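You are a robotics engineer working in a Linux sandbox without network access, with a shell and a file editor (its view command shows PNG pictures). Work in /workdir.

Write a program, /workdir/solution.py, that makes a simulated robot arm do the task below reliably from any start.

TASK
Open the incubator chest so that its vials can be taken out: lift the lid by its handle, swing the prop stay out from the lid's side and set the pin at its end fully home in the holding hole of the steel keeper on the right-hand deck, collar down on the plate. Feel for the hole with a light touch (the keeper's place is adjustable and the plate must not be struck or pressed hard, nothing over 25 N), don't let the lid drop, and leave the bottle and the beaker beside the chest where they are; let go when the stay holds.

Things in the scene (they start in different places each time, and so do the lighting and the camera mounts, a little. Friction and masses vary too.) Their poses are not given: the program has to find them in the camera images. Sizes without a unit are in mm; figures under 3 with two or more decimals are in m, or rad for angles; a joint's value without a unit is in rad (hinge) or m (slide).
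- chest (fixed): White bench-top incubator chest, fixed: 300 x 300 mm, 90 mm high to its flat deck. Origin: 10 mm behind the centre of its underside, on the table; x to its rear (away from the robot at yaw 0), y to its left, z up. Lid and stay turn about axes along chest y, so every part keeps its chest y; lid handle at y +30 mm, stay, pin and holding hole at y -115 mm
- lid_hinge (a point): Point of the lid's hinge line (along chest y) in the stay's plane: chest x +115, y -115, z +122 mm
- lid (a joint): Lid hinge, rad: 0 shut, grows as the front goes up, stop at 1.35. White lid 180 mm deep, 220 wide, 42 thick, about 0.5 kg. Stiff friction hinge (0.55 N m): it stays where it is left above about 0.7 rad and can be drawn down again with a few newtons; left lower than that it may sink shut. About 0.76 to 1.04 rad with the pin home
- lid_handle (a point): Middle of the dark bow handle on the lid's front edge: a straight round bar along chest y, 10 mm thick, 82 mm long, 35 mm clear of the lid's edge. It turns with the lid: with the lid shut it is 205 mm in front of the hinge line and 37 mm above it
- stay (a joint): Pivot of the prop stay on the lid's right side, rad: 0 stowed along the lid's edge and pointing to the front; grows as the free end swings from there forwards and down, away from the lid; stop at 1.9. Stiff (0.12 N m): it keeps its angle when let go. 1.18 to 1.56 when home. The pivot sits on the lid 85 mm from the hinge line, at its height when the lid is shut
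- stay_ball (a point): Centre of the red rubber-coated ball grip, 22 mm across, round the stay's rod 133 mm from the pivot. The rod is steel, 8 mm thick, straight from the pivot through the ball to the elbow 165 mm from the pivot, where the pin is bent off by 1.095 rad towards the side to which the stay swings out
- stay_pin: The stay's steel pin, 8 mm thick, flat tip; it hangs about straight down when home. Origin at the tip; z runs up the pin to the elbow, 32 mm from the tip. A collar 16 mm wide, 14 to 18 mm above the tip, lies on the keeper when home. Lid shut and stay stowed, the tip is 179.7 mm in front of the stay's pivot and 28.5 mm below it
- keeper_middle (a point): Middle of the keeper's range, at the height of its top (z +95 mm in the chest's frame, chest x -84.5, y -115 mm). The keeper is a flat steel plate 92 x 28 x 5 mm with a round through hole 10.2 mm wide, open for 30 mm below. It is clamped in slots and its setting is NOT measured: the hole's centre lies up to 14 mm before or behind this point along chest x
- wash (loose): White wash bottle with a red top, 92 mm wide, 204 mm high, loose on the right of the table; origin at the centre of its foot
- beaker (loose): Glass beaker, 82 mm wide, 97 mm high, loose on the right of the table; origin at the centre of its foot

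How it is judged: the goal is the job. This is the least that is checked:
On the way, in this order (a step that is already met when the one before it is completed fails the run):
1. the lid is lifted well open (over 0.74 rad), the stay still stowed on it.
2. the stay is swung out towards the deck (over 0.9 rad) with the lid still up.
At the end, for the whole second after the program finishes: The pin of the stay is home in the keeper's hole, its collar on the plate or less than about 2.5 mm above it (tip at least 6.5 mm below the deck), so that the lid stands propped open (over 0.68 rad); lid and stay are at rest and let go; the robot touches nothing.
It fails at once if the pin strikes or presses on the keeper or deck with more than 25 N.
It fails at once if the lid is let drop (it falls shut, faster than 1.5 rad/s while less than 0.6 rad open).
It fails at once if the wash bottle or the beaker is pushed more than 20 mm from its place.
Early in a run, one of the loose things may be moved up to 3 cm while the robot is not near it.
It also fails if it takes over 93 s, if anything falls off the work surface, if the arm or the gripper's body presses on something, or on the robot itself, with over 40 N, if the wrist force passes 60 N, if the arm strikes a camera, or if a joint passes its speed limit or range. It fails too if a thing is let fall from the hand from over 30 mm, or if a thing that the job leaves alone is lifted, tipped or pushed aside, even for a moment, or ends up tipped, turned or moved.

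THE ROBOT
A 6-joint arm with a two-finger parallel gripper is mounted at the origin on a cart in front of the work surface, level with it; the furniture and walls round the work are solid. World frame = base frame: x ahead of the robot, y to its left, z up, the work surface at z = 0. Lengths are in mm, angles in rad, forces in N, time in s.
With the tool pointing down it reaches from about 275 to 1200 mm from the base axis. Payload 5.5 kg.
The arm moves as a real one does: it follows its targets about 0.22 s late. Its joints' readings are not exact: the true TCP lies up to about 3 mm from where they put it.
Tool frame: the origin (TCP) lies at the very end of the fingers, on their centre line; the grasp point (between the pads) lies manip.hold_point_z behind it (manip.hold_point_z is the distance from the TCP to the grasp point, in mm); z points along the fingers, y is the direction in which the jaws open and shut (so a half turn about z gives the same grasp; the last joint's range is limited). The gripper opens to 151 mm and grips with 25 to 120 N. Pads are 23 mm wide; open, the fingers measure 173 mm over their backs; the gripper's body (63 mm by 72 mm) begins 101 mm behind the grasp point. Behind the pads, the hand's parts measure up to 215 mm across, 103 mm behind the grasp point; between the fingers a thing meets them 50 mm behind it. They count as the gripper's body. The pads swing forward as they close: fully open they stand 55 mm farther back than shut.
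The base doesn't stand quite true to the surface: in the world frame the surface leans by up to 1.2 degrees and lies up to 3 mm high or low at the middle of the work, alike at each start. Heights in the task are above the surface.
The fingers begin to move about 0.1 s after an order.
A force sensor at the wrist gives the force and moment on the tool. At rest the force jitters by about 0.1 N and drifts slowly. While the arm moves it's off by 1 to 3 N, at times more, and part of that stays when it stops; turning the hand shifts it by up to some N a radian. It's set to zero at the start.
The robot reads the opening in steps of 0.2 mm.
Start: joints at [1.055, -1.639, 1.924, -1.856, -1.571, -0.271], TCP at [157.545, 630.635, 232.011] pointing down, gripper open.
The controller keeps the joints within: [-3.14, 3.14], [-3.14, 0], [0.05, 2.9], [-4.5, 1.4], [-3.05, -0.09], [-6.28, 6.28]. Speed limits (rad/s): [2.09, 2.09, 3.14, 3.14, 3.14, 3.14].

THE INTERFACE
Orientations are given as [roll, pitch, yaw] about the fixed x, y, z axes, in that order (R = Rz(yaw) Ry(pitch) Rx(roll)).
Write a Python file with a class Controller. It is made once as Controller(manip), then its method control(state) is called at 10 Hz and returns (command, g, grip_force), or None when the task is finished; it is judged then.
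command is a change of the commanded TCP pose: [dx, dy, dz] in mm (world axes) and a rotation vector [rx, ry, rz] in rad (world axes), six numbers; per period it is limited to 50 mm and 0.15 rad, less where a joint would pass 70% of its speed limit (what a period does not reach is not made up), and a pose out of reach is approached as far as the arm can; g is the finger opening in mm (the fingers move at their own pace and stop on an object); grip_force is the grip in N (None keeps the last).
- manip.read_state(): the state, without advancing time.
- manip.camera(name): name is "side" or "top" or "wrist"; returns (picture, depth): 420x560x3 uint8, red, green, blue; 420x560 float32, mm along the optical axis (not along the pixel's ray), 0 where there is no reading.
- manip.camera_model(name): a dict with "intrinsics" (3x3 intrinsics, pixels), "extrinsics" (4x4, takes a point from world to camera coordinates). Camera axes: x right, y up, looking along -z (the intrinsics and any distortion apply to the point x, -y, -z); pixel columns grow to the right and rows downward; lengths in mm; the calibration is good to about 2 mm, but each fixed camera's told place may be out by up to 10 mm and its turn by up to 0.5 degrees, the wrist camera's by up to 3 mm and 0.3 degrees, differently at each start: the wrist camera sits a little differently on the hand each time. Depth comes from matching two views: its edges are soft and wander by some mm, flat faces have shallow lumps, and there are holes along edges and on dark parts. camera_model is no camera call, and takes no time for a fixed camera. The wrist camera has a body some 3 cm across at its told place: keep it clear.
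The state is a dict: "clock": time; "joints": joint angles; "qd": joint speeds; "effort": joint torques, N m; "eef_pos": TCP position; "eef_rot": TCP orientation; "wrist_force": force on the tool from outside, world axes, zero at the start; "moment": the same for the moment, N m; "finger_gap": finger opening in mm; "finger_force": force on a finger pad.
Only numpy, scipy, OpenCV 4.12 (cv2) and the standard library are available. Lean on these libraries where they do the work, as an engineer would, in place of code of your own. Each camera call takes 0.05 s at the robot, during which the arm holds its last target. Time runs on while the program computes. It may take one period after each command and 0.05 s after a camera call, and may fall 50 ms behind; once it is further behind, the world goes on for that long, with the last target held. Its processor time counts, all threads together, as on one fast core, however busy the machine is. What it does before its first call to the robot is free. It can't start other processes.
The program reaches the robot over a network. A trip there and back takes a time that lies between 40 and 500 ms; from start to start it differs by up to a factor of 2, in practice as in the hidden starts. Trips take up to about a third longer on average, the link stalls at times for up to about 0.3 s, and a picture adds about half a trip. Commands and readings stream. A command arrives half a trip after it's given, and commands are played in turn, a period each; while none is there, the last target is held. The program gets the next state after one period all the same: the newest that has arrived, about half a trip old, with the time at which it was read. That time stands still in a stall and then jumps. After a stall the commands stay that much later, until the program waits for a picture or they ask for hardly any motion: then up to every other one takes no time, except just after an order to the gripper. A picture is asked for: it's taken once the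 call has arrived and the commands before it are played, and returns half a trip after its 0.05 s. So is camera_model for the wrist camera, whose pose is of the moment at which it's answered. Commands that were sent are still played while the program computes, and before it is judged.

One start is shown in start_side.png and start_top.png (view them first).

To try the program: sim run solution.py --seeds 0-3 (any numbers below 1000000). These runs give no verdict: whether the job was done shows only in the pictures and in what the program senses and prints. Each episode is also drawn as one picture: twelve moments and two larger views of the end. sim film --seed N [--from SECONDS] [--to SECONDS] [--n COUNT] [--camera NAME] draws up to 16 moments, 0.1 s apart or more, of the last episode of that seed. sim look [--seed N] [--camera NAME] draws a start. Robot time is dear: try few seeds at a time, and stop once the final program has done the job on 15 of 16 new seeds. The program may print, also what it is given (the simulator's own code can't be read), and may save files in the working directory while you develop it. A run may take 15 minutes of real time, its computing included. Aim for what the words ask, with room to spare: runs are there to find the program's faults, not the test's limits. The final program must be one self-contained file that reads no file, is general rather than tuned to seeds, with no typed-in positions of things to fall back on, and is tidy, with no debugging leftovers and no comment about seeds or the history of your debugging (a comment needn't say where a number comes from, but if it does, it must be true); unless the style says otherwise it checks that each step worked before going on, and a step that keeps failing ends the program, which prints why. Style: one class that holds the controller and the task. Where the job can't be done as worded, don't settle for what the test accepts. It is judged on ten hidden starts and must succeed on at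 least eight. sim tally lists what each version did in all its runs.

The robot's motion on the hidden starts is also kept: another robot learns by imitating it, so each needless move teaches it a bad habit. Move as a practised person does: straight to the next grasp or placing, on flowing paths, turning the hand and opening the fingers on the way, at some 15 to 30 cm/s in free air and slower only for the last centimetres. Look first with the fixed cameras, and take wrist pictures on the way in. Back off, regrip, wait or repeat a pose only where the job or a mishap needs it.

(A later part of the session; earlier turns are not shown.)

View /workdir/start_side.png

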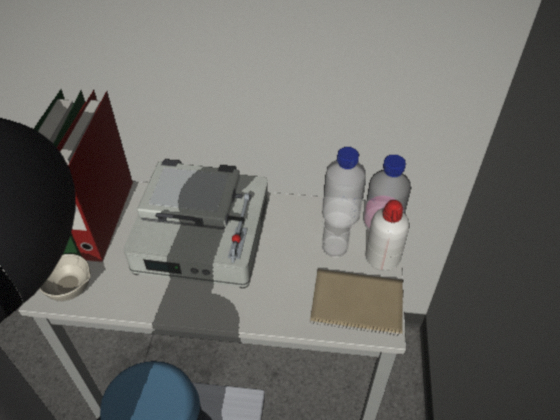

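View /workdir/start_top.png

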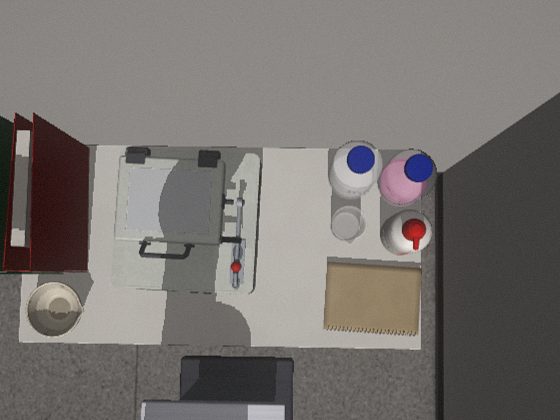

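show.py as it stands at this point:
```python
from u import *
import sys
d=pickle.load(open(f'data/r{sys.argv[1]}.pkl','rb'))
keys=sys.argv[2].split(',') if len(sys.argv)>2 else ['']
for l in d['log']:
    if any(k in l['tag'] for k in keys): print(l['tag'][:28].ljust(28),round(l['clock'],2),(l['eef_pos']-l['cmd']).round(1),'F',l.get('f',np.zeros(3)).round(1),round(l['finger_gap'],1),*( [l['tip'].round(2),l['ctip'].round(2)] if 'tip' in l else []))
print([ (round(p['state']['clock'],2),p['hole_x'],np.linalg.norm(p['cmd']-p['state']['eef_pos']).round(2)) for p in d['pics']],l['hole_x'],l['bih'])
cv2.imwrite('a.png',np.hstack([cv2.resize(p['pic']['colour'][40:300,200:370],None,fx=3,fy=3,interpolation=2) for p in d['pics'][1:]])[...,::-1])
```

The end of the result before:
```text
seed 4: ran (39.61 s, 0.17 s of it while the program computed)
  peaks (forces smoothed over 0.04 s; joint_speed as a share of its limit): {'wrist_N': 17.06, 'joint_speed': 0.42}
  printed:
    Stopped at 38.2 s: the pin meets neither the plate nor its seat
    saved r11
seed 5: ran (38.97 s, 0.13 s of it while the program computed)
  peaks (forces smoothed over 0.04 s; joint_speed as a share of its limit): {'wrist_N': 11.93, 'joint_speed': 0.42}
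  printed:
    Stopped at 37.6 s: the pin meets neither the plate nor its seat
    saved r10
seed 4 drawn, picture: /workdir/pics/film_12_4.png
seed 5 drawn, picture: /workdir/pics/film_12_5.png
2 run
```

```bash
cd /workdir; python3 show.py 10 > r10.txt; sed -n '45,185p' r10.txt; tail -n +186 r10.txt | awk 'NR%5==0'; tail -1 r10.txt
```

View /workdir/a.png

View /workdir/pics/film_12_5.png

```text
take_handle/glide            4.66 [-4.3  0.5 11.9] F [ 0.6 -0.  -0.7] 39.9
take_handle/close_on/pause   4.76 [-2.3  0.3  6.2] F [-0.1  0.4 -0.4] 39.9
take_handle/close_on/pause   4.86 [-1.1  0.1  2.8] F [-0.3  0.3 -0.1] 39.9
take_handle/close_on/pause   4.96 [-0.5  0.1  1.2] F [-0.3  0.1 -0.2] 39.9
take_handle/close_on/pause   5.06 [-0.2  0.   0.5] F [-0.1  0.2  0.1] 39.9
take_handle/close_on/pause   5.16 [-0.1 -0.   0.2] F [0.1 0.  0. ] 32.3
take_handle/close_on/pause   5.26 [-0.  -0.   0.1] F [ 0. -0. -0.] 16.3
lift_lid                     5.36 [ 0.1 -0.   0.1] F [-7.9  0.2  7.9] 8.3
lift_lid                     5.46 [ 0. -0. -1.] F [-7.7  0.   7.9] 8.3
lift_lid                     5.56 [-0.4  0.1 -3.8] F [-6.3 -0.1  6.6] 8.3
lift_lid                     5.66 [-1.5  0.3 -8.6] F [-0.  -0.3 -1.2] 8.3
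lift_lid                     5.76 [ -3.2   0.5 -15. ] F [ 6.1 -0.2 -7.5] 8.3
lift_lid                     5.86 [ -5.1   0.8 -21.5] F [ 6.3  0.  -7.3] 8.3
lift_lid                     5.96 [ -7.3   1.1 -27. ] F [ 5.3  0.6 -7.7] 8.3
lift_lid                     6.06 [ -9.6   1.3 -30.8] F [ 3.8  1.  -8.3] 8.3
lift_lid                     6.16 [-11.7   1.6 -32.8] F [ 1.5  2.  -7.9] 8.1
lift_lid                     6.26 [-13.5   1.8 -33.5] F [-2.2  2.9 -7.4] 8.1
lift_lid                     6.36 [-15.3   1.9 -33.5] F [-4.2  3.5 -6.1] 8.1
lift_lid                     6.46 [-17.    2.1 -33. ] F [-6.3  4.  -5.4] 8.1
lift_lid                     6.56 [-18.5   2.2 -32.3] F [-7.7  4.1 -4.4] 8.1
lift_lid                     6.66 [-20.    2.4 -31.4] F [-7.6  5.7 -3. ] 8.1
lift_lid                     6.76 [-21.4   2.5 -30.3] F [-9.6  5.  -3. ] 8.1
lift_lid                     6.86 [-22.8   2.6 -29.2] F [-9.7  7.1 -3.3] 8.1
lift_lid                     6.96 [-24.1   2.7 -28. ] F [-9.   7.  -2.6] 8.1
lift_lid                     7.06 [-25.3   2.8 -26.7] F [-9.2  7.5 -0.6] 8.1
lift_lid                     7.16 [-26.5   2.9 -25.4] F [-9.4  7.5 -0.4] 8.1
lift_lid                     7.26 [-27.6   3.  -24. ] F [-8.4  7.2 -0.9] 8.1
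lift_lid                     7.36 [-28.7   3.1 -22.6] F [-9.2  8.2 -0.4] 8.1
lift_lid                     7.46 [-29.6   3.2 -21.1] F [-7.2  7.6 -0.7] 8.1
lift_lid                     7.56 [-30.6   3.2 -19.6] F [-8.1  8.4 -0.6] 8.1
lift_lid                     7.66 [-31.4   3.3 -18. ] F [-9.1  8.6 -0.1] 8.1
lift_lid                     7.76 [-32.1   3.3 -16.4] F [-6.6  8.9 -0.6] 8.1
lift_lid                     7.85 [-33.4   3.4 -15.2] F [-7.1  7.9  0.2] 8.1
lift_lid                     7.96 [-32.3   3.3 -12.8] F [-6.8  8.6 -0.1] 8.1
lift_lid                     8.06 [-30.1   3.1 -10.5] F [-6.1  9.1  0.5] 8.1
lift_lid                     8.16 [-26.    2.7  -8.1] F [-6.1  8.4  0.6] 8.1
lift_lid                     8.26 [-20.3   2.1  -5.7] F [-5.4  9.1  0.5] 8.1
lift_lid                     8.36 [-14.1   1.5  -3.7] F [-5.   8.1  0.8] 8.1
lift_lid                     8.46 [-8.6  0.9 -2.2] F [-5.1  7.5  0.5] 8.1
lift_lid/pause               8.56 [-4.7  0.7 -1.2] F [-5.   6.8  1.5] 8.1
lift_lid/open_to/pause       8.66 [-2.5  0.5 -0.6] F [-5.4  5.   1.8] 8.1
lift_lid/open_to/pause       8.76 [-1.3  0.4 -0.4] F [-5.3  4.   2. ] 8.1
take_ball/glide              8.86 [-0.6  0.2 -0.4] F [ 0.1 -0.2  0.1] 15.7
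take_ball/glide              8.96 [-0.2  0.  -1.8] F [-0.1 -0.2  0.1] 31.7
take_ball/glide              9.06 [-0.   0.3 -5.7] F [-0.  -0.1 -0. ] 45.5
take_ball/glide              9.16 [  0.3   1.4 -12.3] F [-0.1  0.1  0.1] 46.1
take_ball/glide              9.26 [  1.2   4.3 -20.5] F [-0.  -0.1 -0.3] 46.1
take_ball/glide              9.36 [  3.    9.9 -28.3] F [ 0.3  0.5 -0.1] 46.1
take_ball/glide              9.46 [  5.5  17.4 -33.2] F [-0.1  0.7 -0.8] 46.1
take_ball/glide              9.56 [  8.2  25.2 -34.2] F [ 0.5  0.2 -0.2] 46.1
take_ball/glide              9.66 [ 10.6  31.9 -32. ] F [ 0.3 -0.5  0.7] 46.1
take_ball/glide              9.76 [ 12.5  37.  -28.1] F [0.7 0.2 0.9] 46.1
take_ball/glide              9.86 [ 13.9  40.6 -23.6] F [0.3 0.2 0.6] 46.1
take_ball/glide              9.96 [ 14.9  43.1 -19.2] F [-0.8  0.4 -0. ] 46.1
take_ball/glide              10.06 [ 15.6  44.7 -14.9] F [ 0.3 -0.6  0.9] 46.1
take_ball/glide              10.16 [ 16.1  45.9 -10.8] F [-0.4  0.1  0.7] 46.1
take_ball/glide              10.26 [16.4 46.4 -6.5] F [ 0.  -1.3 -0.3] 46.1
take_ball/glide              10.36 [16.2 45.2 -1.7] F [-0.6 -0.1  0.3] 46.1
take_ball/glide              10.46 [14.9 41.1  3.4] F [-0.4  0.4 -0.1] 46.1
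take_ball/glide              10.56 [12.5 33.4  8.3] F [-0.7 -0.6  0.7] 46.1
take_ball/glide              10.66 [ 9.1 23.2 11. ] F [-0.2 -0.4 -0.2] 46.1
take_ball/glide              10.76 [ 5.6 13.7 10.2] F [ 0.5  0.  -0.3] 46.1
take_ball/glide              10.86 [3.1 7.  7.2] F [-0.1 -0.7 -0.3] 46.1
take_ball/look/pause         10.96 [1.5 3.2 4.1] F [ 0.  -0.4  0.2] 46.1
take_ball/look/pause         11.06 [0.6 1.4 1.9] F [ 0.4 -0.4  0. ] 46.1
take_ball/look/pause         11.16 [0.3 0.6 0.9] F [ 0.3 -0.4 -0.1] 46.1
take_ball/look/pause         11.26 [0.1 0.2 0.4] F [-0.  -0.3 -0. ] 46.1
take_ball/glide              11.47 [0.  0.  0.3] F [-0.1 -0.3 -0. ] 46.1
take_ball/glide              11.65 [ 0.2 -0.1  2.1] F [ 0.3 -0.4  0. ] 46.1
take_ball/glide              11.75 [ 0.5 -0.3  7. ] F [-0.1 -0.5 -0. ] 46.1
take_ball/glide              11.85 [ 1.2 -0.7 15.1] F [ 0.  -0.5  0.4] 46.1
take_ball/glide              11.95 [ 2.  -1.2 25.6] F [-0.  -0.5  0.4] 46.1
take_ball/glide              12.05 [ 2.9 -1.8 36.5] F [ 0.2 -0.2  0.6] 46.1
take_ball/glide              12.15 [ 3.3 -2.  41.7] F [ 0.1 -0.5  1.4] 46.1
take_ball/glide              12.25 [ 3.3 -2.  40.1] F [ 0.5 -0.3  0.7] 46.1
take_ball/glide              12.35 [ 2.7 -1.7 32.9] F [ 0.2 -0.   0.4] 46.1
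take_ball/glide              12.45 [ 1.9 -1.2 23.1] F [-0.  -0.7 -0.5] 46.1
take_ball/glide              12.55 [ 1.1 -0.7 13.9] F [-0.  -0.7 -0.9] 46.1
take_ball/close_on/pause     12.65 [ 0.5 -0.3  7.2] F [ 0.1 -0.7 -0.6] 46.1
take_ball/close_on/pause     12.75 [ 0.2 -0.1  3.3] F [ 0.1 -0.3 -0.4] 46.1
take_ball/close_on/pause     12.85 [ 0.1 -0.1  1.4] F [ 0.1 -0.4  0. ] 46.1
take_ball/close_on/pause     12.95 [ 0.  -0.   0.6] F [ 0.  -0.5 -0.1] 46.1
take_ball/close_on/pause     13.05 [ 0.  -0.   0.2] F [ 0.1 -0.4 -0.1] 38.4
take_ball/close_on/pause     13.15 [ 0.  -0.   0.1] F [-0.1 -0.4 -0.1] 22.3
swing_stay                   13.25 [ 0.1 -0.1  0.3] F [-2.1 -1.   3.7] 19.8
swing_stay                   13.35 [ 1.  -0.1  0.7] F [-2.1 -0.9  3.8] 19.8
swing_stay                   13.45 [ 3.2 -0.3  1.8] F [-1.8 -0.9  4. ] 19.8
swing_stay                   13.55 [ 7.1 -0.7  3.9] F [-0.8 -0.7  4.3] 19.8
swing_stay                   13.65 [12.1 -1.2  6.8] F [-0.7 -0.5  4.7] 19.8
swing_stay                   13.74 [17.6 -1.7 10.5] F [ 0.2 -0.7  4. ] 19.8
swing_stay                   13.85 [22.  -2.1 14.5] F [-0.4 -0.3  4. ] 19.8
swing_stay                   13.95 [25.1 -2.4 18.5] F [ 0.5 -0.4  2.5] 19.8
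swing_stay                   14.05 [26.5 -2.6 22.1] F [ 1.  -1.2  0. ] 19.8
swing_stay                   14.14 [27.3 -2.7 25.7] F [ 1.3 -1.7 -1.5] 19.8
swing_stay                   14.25 [26.2 -2.6 28.2] F [ 3.4 -2.6 -2.2] 19.8
swing_stay                   14.35 [25.3 -2.6 31.1] F [ 2.2 -3.4 -1.1] 19.8
swing_stay                   14.45 [23.9 -2.5 33.9] F [ 2.  -3.6  0.3] 19.8
swing_stay                   14.55 [22.1 -2.4 36.4] F [ 1.3 -4.5  0.7] 19.8
swing_stay                   14.65 [20.  -2.2 38.6] F [ 1.6 -4.2  0.7] 19.8
swing_stay                   14.75 [17.4 -2.  40.7] F [ 1.5 -4.   0.6] 19.8
swing_stay                   14.85 [14.6 -1.7 42.5] F [ 1.4 -5.   1. ] 19.8
swing_stay                   14.95 [11.4 -1.5 43.9] F [ 1.4 -4.3  0.5] 19.8
swing_stay                   15.05 [ 8.1 -1.2 43.7] F [ 0.9 -3.2  1. ] 19.8
swing_stay                   15.14 [ 5.1 -0.9 41.8] F [ 1.  -3.3  0.7] 19.8
swing_stay                   15.25 [ 2.3 -0.6 35.2] F [-0.  -3.6  1.2] 19.8
swing_stay                   15.35 [ 0.6 -0.4 27.3] F [ 0.7 -3.3  0.1] 19.8
swing_stay                   15.45 [-0.1 -0.2 18.8] F [ 0.6 -3.3  0.7] 19.8
swing_stay                   15.55 [-0.2 -0.1 11.2] F [ 0.1 -3.1  0.2] 19.8
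set_pin/look/pause           15.65 [-0.1 -0.1  5.9] F [ 0.5 -3.2  0.8] 19.8
set_pin/look/pause           15.75 [-0.  -0.1  2.8] F [ 0.1 -2.   0.6] 19.8
set_pin/look/pause           15.85 [ 0.1 -0.1  1.4] F [ 0.5 -1.8  0.9] 19.8
set_pin/look/pause           15.95 [ 0.1 -0.2  0.7] F [-0.  -1.4  1. ] 19.8
set_pin/move_pin/glide       16.17 [ 0.2 -0.2  0.4] F [ 0.1 -1.5  1.2] 19.8 [-95.81 121.2 ] [-95.93 120.77]
set_pin/move_pin/glide       16.32 [ 0.3 -0.2  0.7] F [ 0.2 -1.5  1. ] 19.8 [-95.79 121.12] [-95.92 120.25]
set_pin/move_pin/glide       16.43 [ 0.5 -0.2  1.8] F [ 0.3 -1.5  1.1] 19.8 [-95.79 121.09] [-95.91 118.9 ]
set_pin/move_pin/glide       16.52 [ 0.9 -0.3  3.7] F [ 0.3 -1.5  1.2] 19.8 [-95.78 120.97] [-95.89 116.54]
set_pin/move_pin/glide       16.62 [ 1.5 -0.4  6.1] F [ 0.3 -1.5  1.3] 19.8 [-95.75 120.51] [-95.86 113.17]
set_pin/move_pin/glide       16.73 [ 2.1 -0.5  8.6] F [ 0.4 -1.7  1.3] 19.8 [-95.72 119.42] [-95.82 109.04]
set_pin/move_pin/glide       16.82 [ 2.5 -0.6 10.5] F [ 0.2 -2.   1.5] 19.8 [-95.69 117.47] [-95.79 104.94]
set_pin/move_pin/glide       16.93 [ 2.7 -0.6 11. ] F [ 1.3 -1.9  1.2] 19.8 [-95.63 114.72] [-95.77 101.65]
set_pin/move_pin/glide       17.02 [ 2.5 -0.6 10.1] F [ 2.4 -1.9  1.4] 19.8 [-95.52 111.31] [-95.76  99.36]
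set_pin/move_pin/glide       17.12 [ 2.2 -0.5  8.2] F [ 4.3 -2.5  0.8] 19.8 [-95.38 107.74] [-95.75  98.06]
set_pin/move_pin/glide       17.23 [ 1.7 -0.5  5.9] F [ 4.1 -2.3  0.3] 19.8 [-95.35 104.43] [-95.75  97.56]
set_pin/move_pin/glide       17.32 [ 1.2 -0.4  3.7] F [ 3.5 -2.6  0.8] 19.8 [-95.36 101.79] [-95.75  97.5 ]
set_pin/settle/pause         17.43 [ 0.8 -0.4  2.2] F [ 3.5 -2.7  0.5] 19.8 [-95.36  99.98] [-95.75  97.5 ]
set_pin/settle/pause         17.52 [ 0.6 -0.4  1.3] F [ 3.6 -2.8  0.5] 19.8 [-95.35  98.96] [-95.75  97.5 ]
set_pin/feel_down            17.62 [ 0.5 -0.4  0.9] F [ 3.5 -2.8  0.3] 19.8 [-95.36  98.47] [-95.75  97.5 ]
set_pin/feel_down            17.73 [ 0.5 -0.4  0.7] F [ 3.5 -2.7  0.4] 19.8 [-95.34  98.22] [-95.75  97.5 ]
set_pin/feel_down            17.82 [ 0.5 -0.3  0.6] F [ 3.4 -2.7  0.4] 19.8 [-95.34  98.11] [-95.75  97.5 ]
set_pin/feel_down            17.93 [ 0.5 -0.3  0.5] F [ 3.6 -2.7  0.4] 19.8 [-95.33  98.07] [-95.75  97.5 ]
set_pin/feel_down            18.02 [ 0.5 -0.4  0.5] F [ 3.6 -2.6  0.5] 19.8 [-95.33  98.05] [-95.75  97.5 ]
set_pin/feel_down            18.12 [ 0.5 -0.3  0.5] F [ 3.6 -2.7  0.4] 19.8 [-95.33  98.05] [-95.75  97.5 ]
set_pin/feel_down            18.23 [ 0.5 -0.4  0.5] F [ 3.5 -2.7  0.4] 19.8 [-95.33  98.04] [-95.75  97.5 ]
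set_pin/feel_down            18.32 [ 0.5 -0.3  0.5] F [ 3.5 -2.7  0.3] 19.8 [-95.33  98.05] [-95.75  97.5 ]
set_pin/feel_down            18.43 [ 0.5 -0.3  0.5] F [ 3.5 -2.7  0.4] 19.8 [-95.33  98.04] [-95.75  97.5 ]
set_pin/feel_down            18.52 [ 0.5 -0.4  0.5] F [ 3.6 -2.6  0.4] 19.8 [-95.33  98.04] [-95.75  97.5 ]
set_pin/feel_down            18.62 [ 0.4 -0.3  0.5] F [ 3.5 -2.6  0.3] 19.8 [-95.34  98.03] [-95.75  97.5 ]
set_pin/feel_down            18.73 [ 0.5 -0.4  0.5] F [ 3.6 -2.7  0.4] 19.8 [-95.33  98.05] [-95.75  97.5 ]
set_pin/feel_down            18.82 [ 0.5 -0.3  0.5] F [ 3.4 -2.7  0.3] 19.8 [-95.33  98.04] [-95.75  97.5 ]
set_pin/feel_down            18.93 [ 0.5 -0.4  0.5] F [ 3.5 -2.6  0.3] 19.8 [-95.33  98.05] [-95.75  97.5 ]
set_pin/feel_down            19.02 [ 0.5 -0.3  0.5] F [ 3.5 -2.6  0.4] 19.8 [-95.33  98.04] [-95.75  97.5 ]
set_pin/feel_down            19.52 [ 0.4 -0.3  0.5] F [ 3.6 -2.7  0.4] 19.8 [-95.33  98.04] [-95.75  97.5 ]
set_pin/feel_down            20.02 [ 0.5 -0.3  0.5] F [ 3.6 -2.6  0.5] 19.8 [-95.33  98.04] [-95.75  97.5 ]
set_pin/feel_down            20.52 [ 0.5 -0.3  0.5] F [ 3.6 -2.7  0.4] 19.8 [-95.33  98.05] [-95.75  97.5 ]
set_pin/feel_down            21.02 [ 0.5 -0.3  0.5] F [ 3.5 -2.7  0.5] 19.8 [-95.33  98.04] [-95.75  97.5 ]
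set_pin/feel_down            21.52 [ 0.4 -0.3  0.5] F [ 3.6 -2.7  0.4] 19.8 [-95.33  98.03] [-95.75  97.5 ]
set_pin/feel_down            22.02 [ 0.5 -0.3  0.5] F [ 3.5 -2.6  0.4] 19.8 [-95.33  98.05] [-95.75  97.5 ]
set_pin/feel_down            22.52 [ 0.5 -0.3  0.5] F [ 3.5 -2.7  0.4] 19.8 [-95.33  98.04] [-95.75  97.5 ]
set_pin/feel_down            23.02 [ 0.5 -0.4  0.5] F [ 3.5 -2.6  0.5] 19.8 [-95.33  98.04] [-95.75  97.5 ]
set_pin/feel_down            23.52 [ 0.4 -0.4  0.5] F [ 3.5 -2.6  0.5] 19.8 [-95.34  98.03] [-95.75  97.5 ]
set_pin/feel_down            24.02 [ 0.5 -0.4  0.5] F [ 3.5 -2.8  0.4] 19.8 [-95.33  98.04] [-95.75  97.5 ]
set_pin/feel_down            24.52 [ 0.5 -0.3  0.5] F [ 3.5 -2.6  0.5] 19.8 [-95.33  98.05] [-95.75  97.5 ]
set_pin/feel_down            25.02 [ 0.4 -0.3  0.5] F [ 3.4 -2.7  0.4] 19.8 [-95.33  98.04] [-95.75  97.5 ]
set_pin/feel_down            25.52 [ 0.4 -0.4  0.5] F [ 3.5 -2.7  0.3] 19.8 [-95.34  98.04] [-95.75  97.5 ]
set_pin/feel_down            26.02 [ 0.4 -0.3  0.5] F [ 3.4 -2.6  0.5] 19.8 [-95.33  98.03] [-95.75  97.5 ]
set_pin/feel_down            26.52 [ 0.4 -0.3  0.5] F [ 3.6 -2.8  0.3] 19.8 [-95.34  98.03] [-95.75  97.5 ]
set_pin/feel_down            27.02 [ 0.5 -0.3  0.5] F [ 3.5 -2.7  0.5] 19.8 [-95.33  98.05] [-95.75  97.5 ]
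set_pin/feel_down            27.52 [ 0.4 -0.3  0.5] F [ 3.5 -2.6  0.4] 19.8 [-95.34  98.04] [-95.75  97.5 ]
set_pin/feel_down            28.02 [ 0.4 -0.4  0.5] F [ 3.5 -2.7  0.4] 19.8 [-95.34  98.04] [-95.75  97.5 ]
set_pin/feel_down            28.52 [ 0.4 -0.3  0.5] F [ 3.5 -2.7  0.4] 19.8 [-95.34  98.03] [-95.75  97.5 ]
set_pin/feel_down            29.02 [ 0.5 -0.4  0.5] F [ 3.5 -2.6  0.4] 19.8 [-95.33  98.05] [-95.75  97.5 ]
set_pin/feel_down            29.52 [ 0.4 -0.3  0.5] F [ 3.5 -2.6  0.4] 19.8 [-95.34  98.04] [-95.75  97.5 ]
set_pin/feel_down            30.02 [ 0.5 -0.4  0.5] F [ 3.4 -2.7  0.4] 19.8 [-95.33  98.04] [-95.75  97.5 ]
set_pin/feel_down            30.52 [ 0.4 -0.4  0.5] F [ 3.5 -2.7  0.4] 19.8 [-95.34  98.03] [-95.75  97.5 ]
set_pin/feel_down            31.02 [ 0.4 -0.3  0.5] F [ 3.6 -2.7  0.5] 19.8 [-95.34  98.04] [-95.75  97.5 ]
set_pin/feel_down            31.52 [ 0.4 -0.3  0.5] F [ 3.5 -2.7  0.4] 19.8 [-95.34  98.04] [-95.75  97.5 ]
set_pin/feel_down            32.02 [ 0.4 -0.3  0.5] F [ 3.4 -2.6  0.5] 19.8 [-95.34  98.03] [-95.75  97.5 ]
set_pin/feel_down            32.52 [ 0.4 -0.3  0.5] F [ 3.4 -2.7  0.4] 19.8 [-95.34  98.05] [-95.75  97.5 ]
set_pin/feel_down            33.02 [ 0.4 -0.3  0.5] F [ 3.4 -2.7  0.5] 19.8 [-95.33  98.03] [-95.75  97.5 ]
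set_pin/feel_down            33.52 [ 0.5 -0.4  0.5] F [ 3.4 -2.7  0.4] 19.8 [-95.33  98.05] [-95.75  97.5 ]
set_pin/feel_down            34.02 [ 0.5 -0.4  0.5] F [ 3.5 -2.7  0.5] 19.8 [-95.33  98.05] [-95.75  97.5 ]
set_pin/feel_down            34.52 [ 0.5 -0.3  0.5] F [ 3.4 -2.7  0.4] 19.8 [-95.33  98.04] [-95.75  97.5 ]
set_pin/feel_down            35.02 [ 0.5 -0.3  0.5] F [ 3.5 -2.8  0.4] 19.8 [-95.33  98.05] [-95.75  97.5 ]
set_pin/feel_down            35.52 [ 0.5 -0.4  0.5] F [ 3.5 -2.7  0.4] 19.8 [-95.33  98.05] [-95.75  97.5 ]
set_pin/feel_down            36.02 [ 0.4 -0.3  0.5] F [ 3.5 -2.6  0.3] 19.8 [-95.34  98.03] [-95.75  97.5 ]
set_pin/feel_down            36.52 [ 0.4 -0.3  0.5] F [ 3.5 -2.7  0.3] 19.8 [-95.34  98.04] [-95.75  97.5 ]
set_pin/feel_down            37.02 [ 0.4 -0.3  0.5] F [ 3.4 -2.6  0.5] 19.8 [-95.33  98.03] [-95.75  97.5 ]
set_pin/feel_down            37.52 [ 0.5 -0.3  0.5] F [ 3.4 -2.6  0.5] 19.8 [-95.33  98.04] [-95.75  97.5 ]
[(0.14, None, np.float64(0.01)), (3.66, None, np.float64(0.14)), (11.47, None, np.float64(0.06)), (16.17, np.float64(-96.5), np.float64(0.4))] -95.75 [ -0.245  -0.087 -18.029]
```

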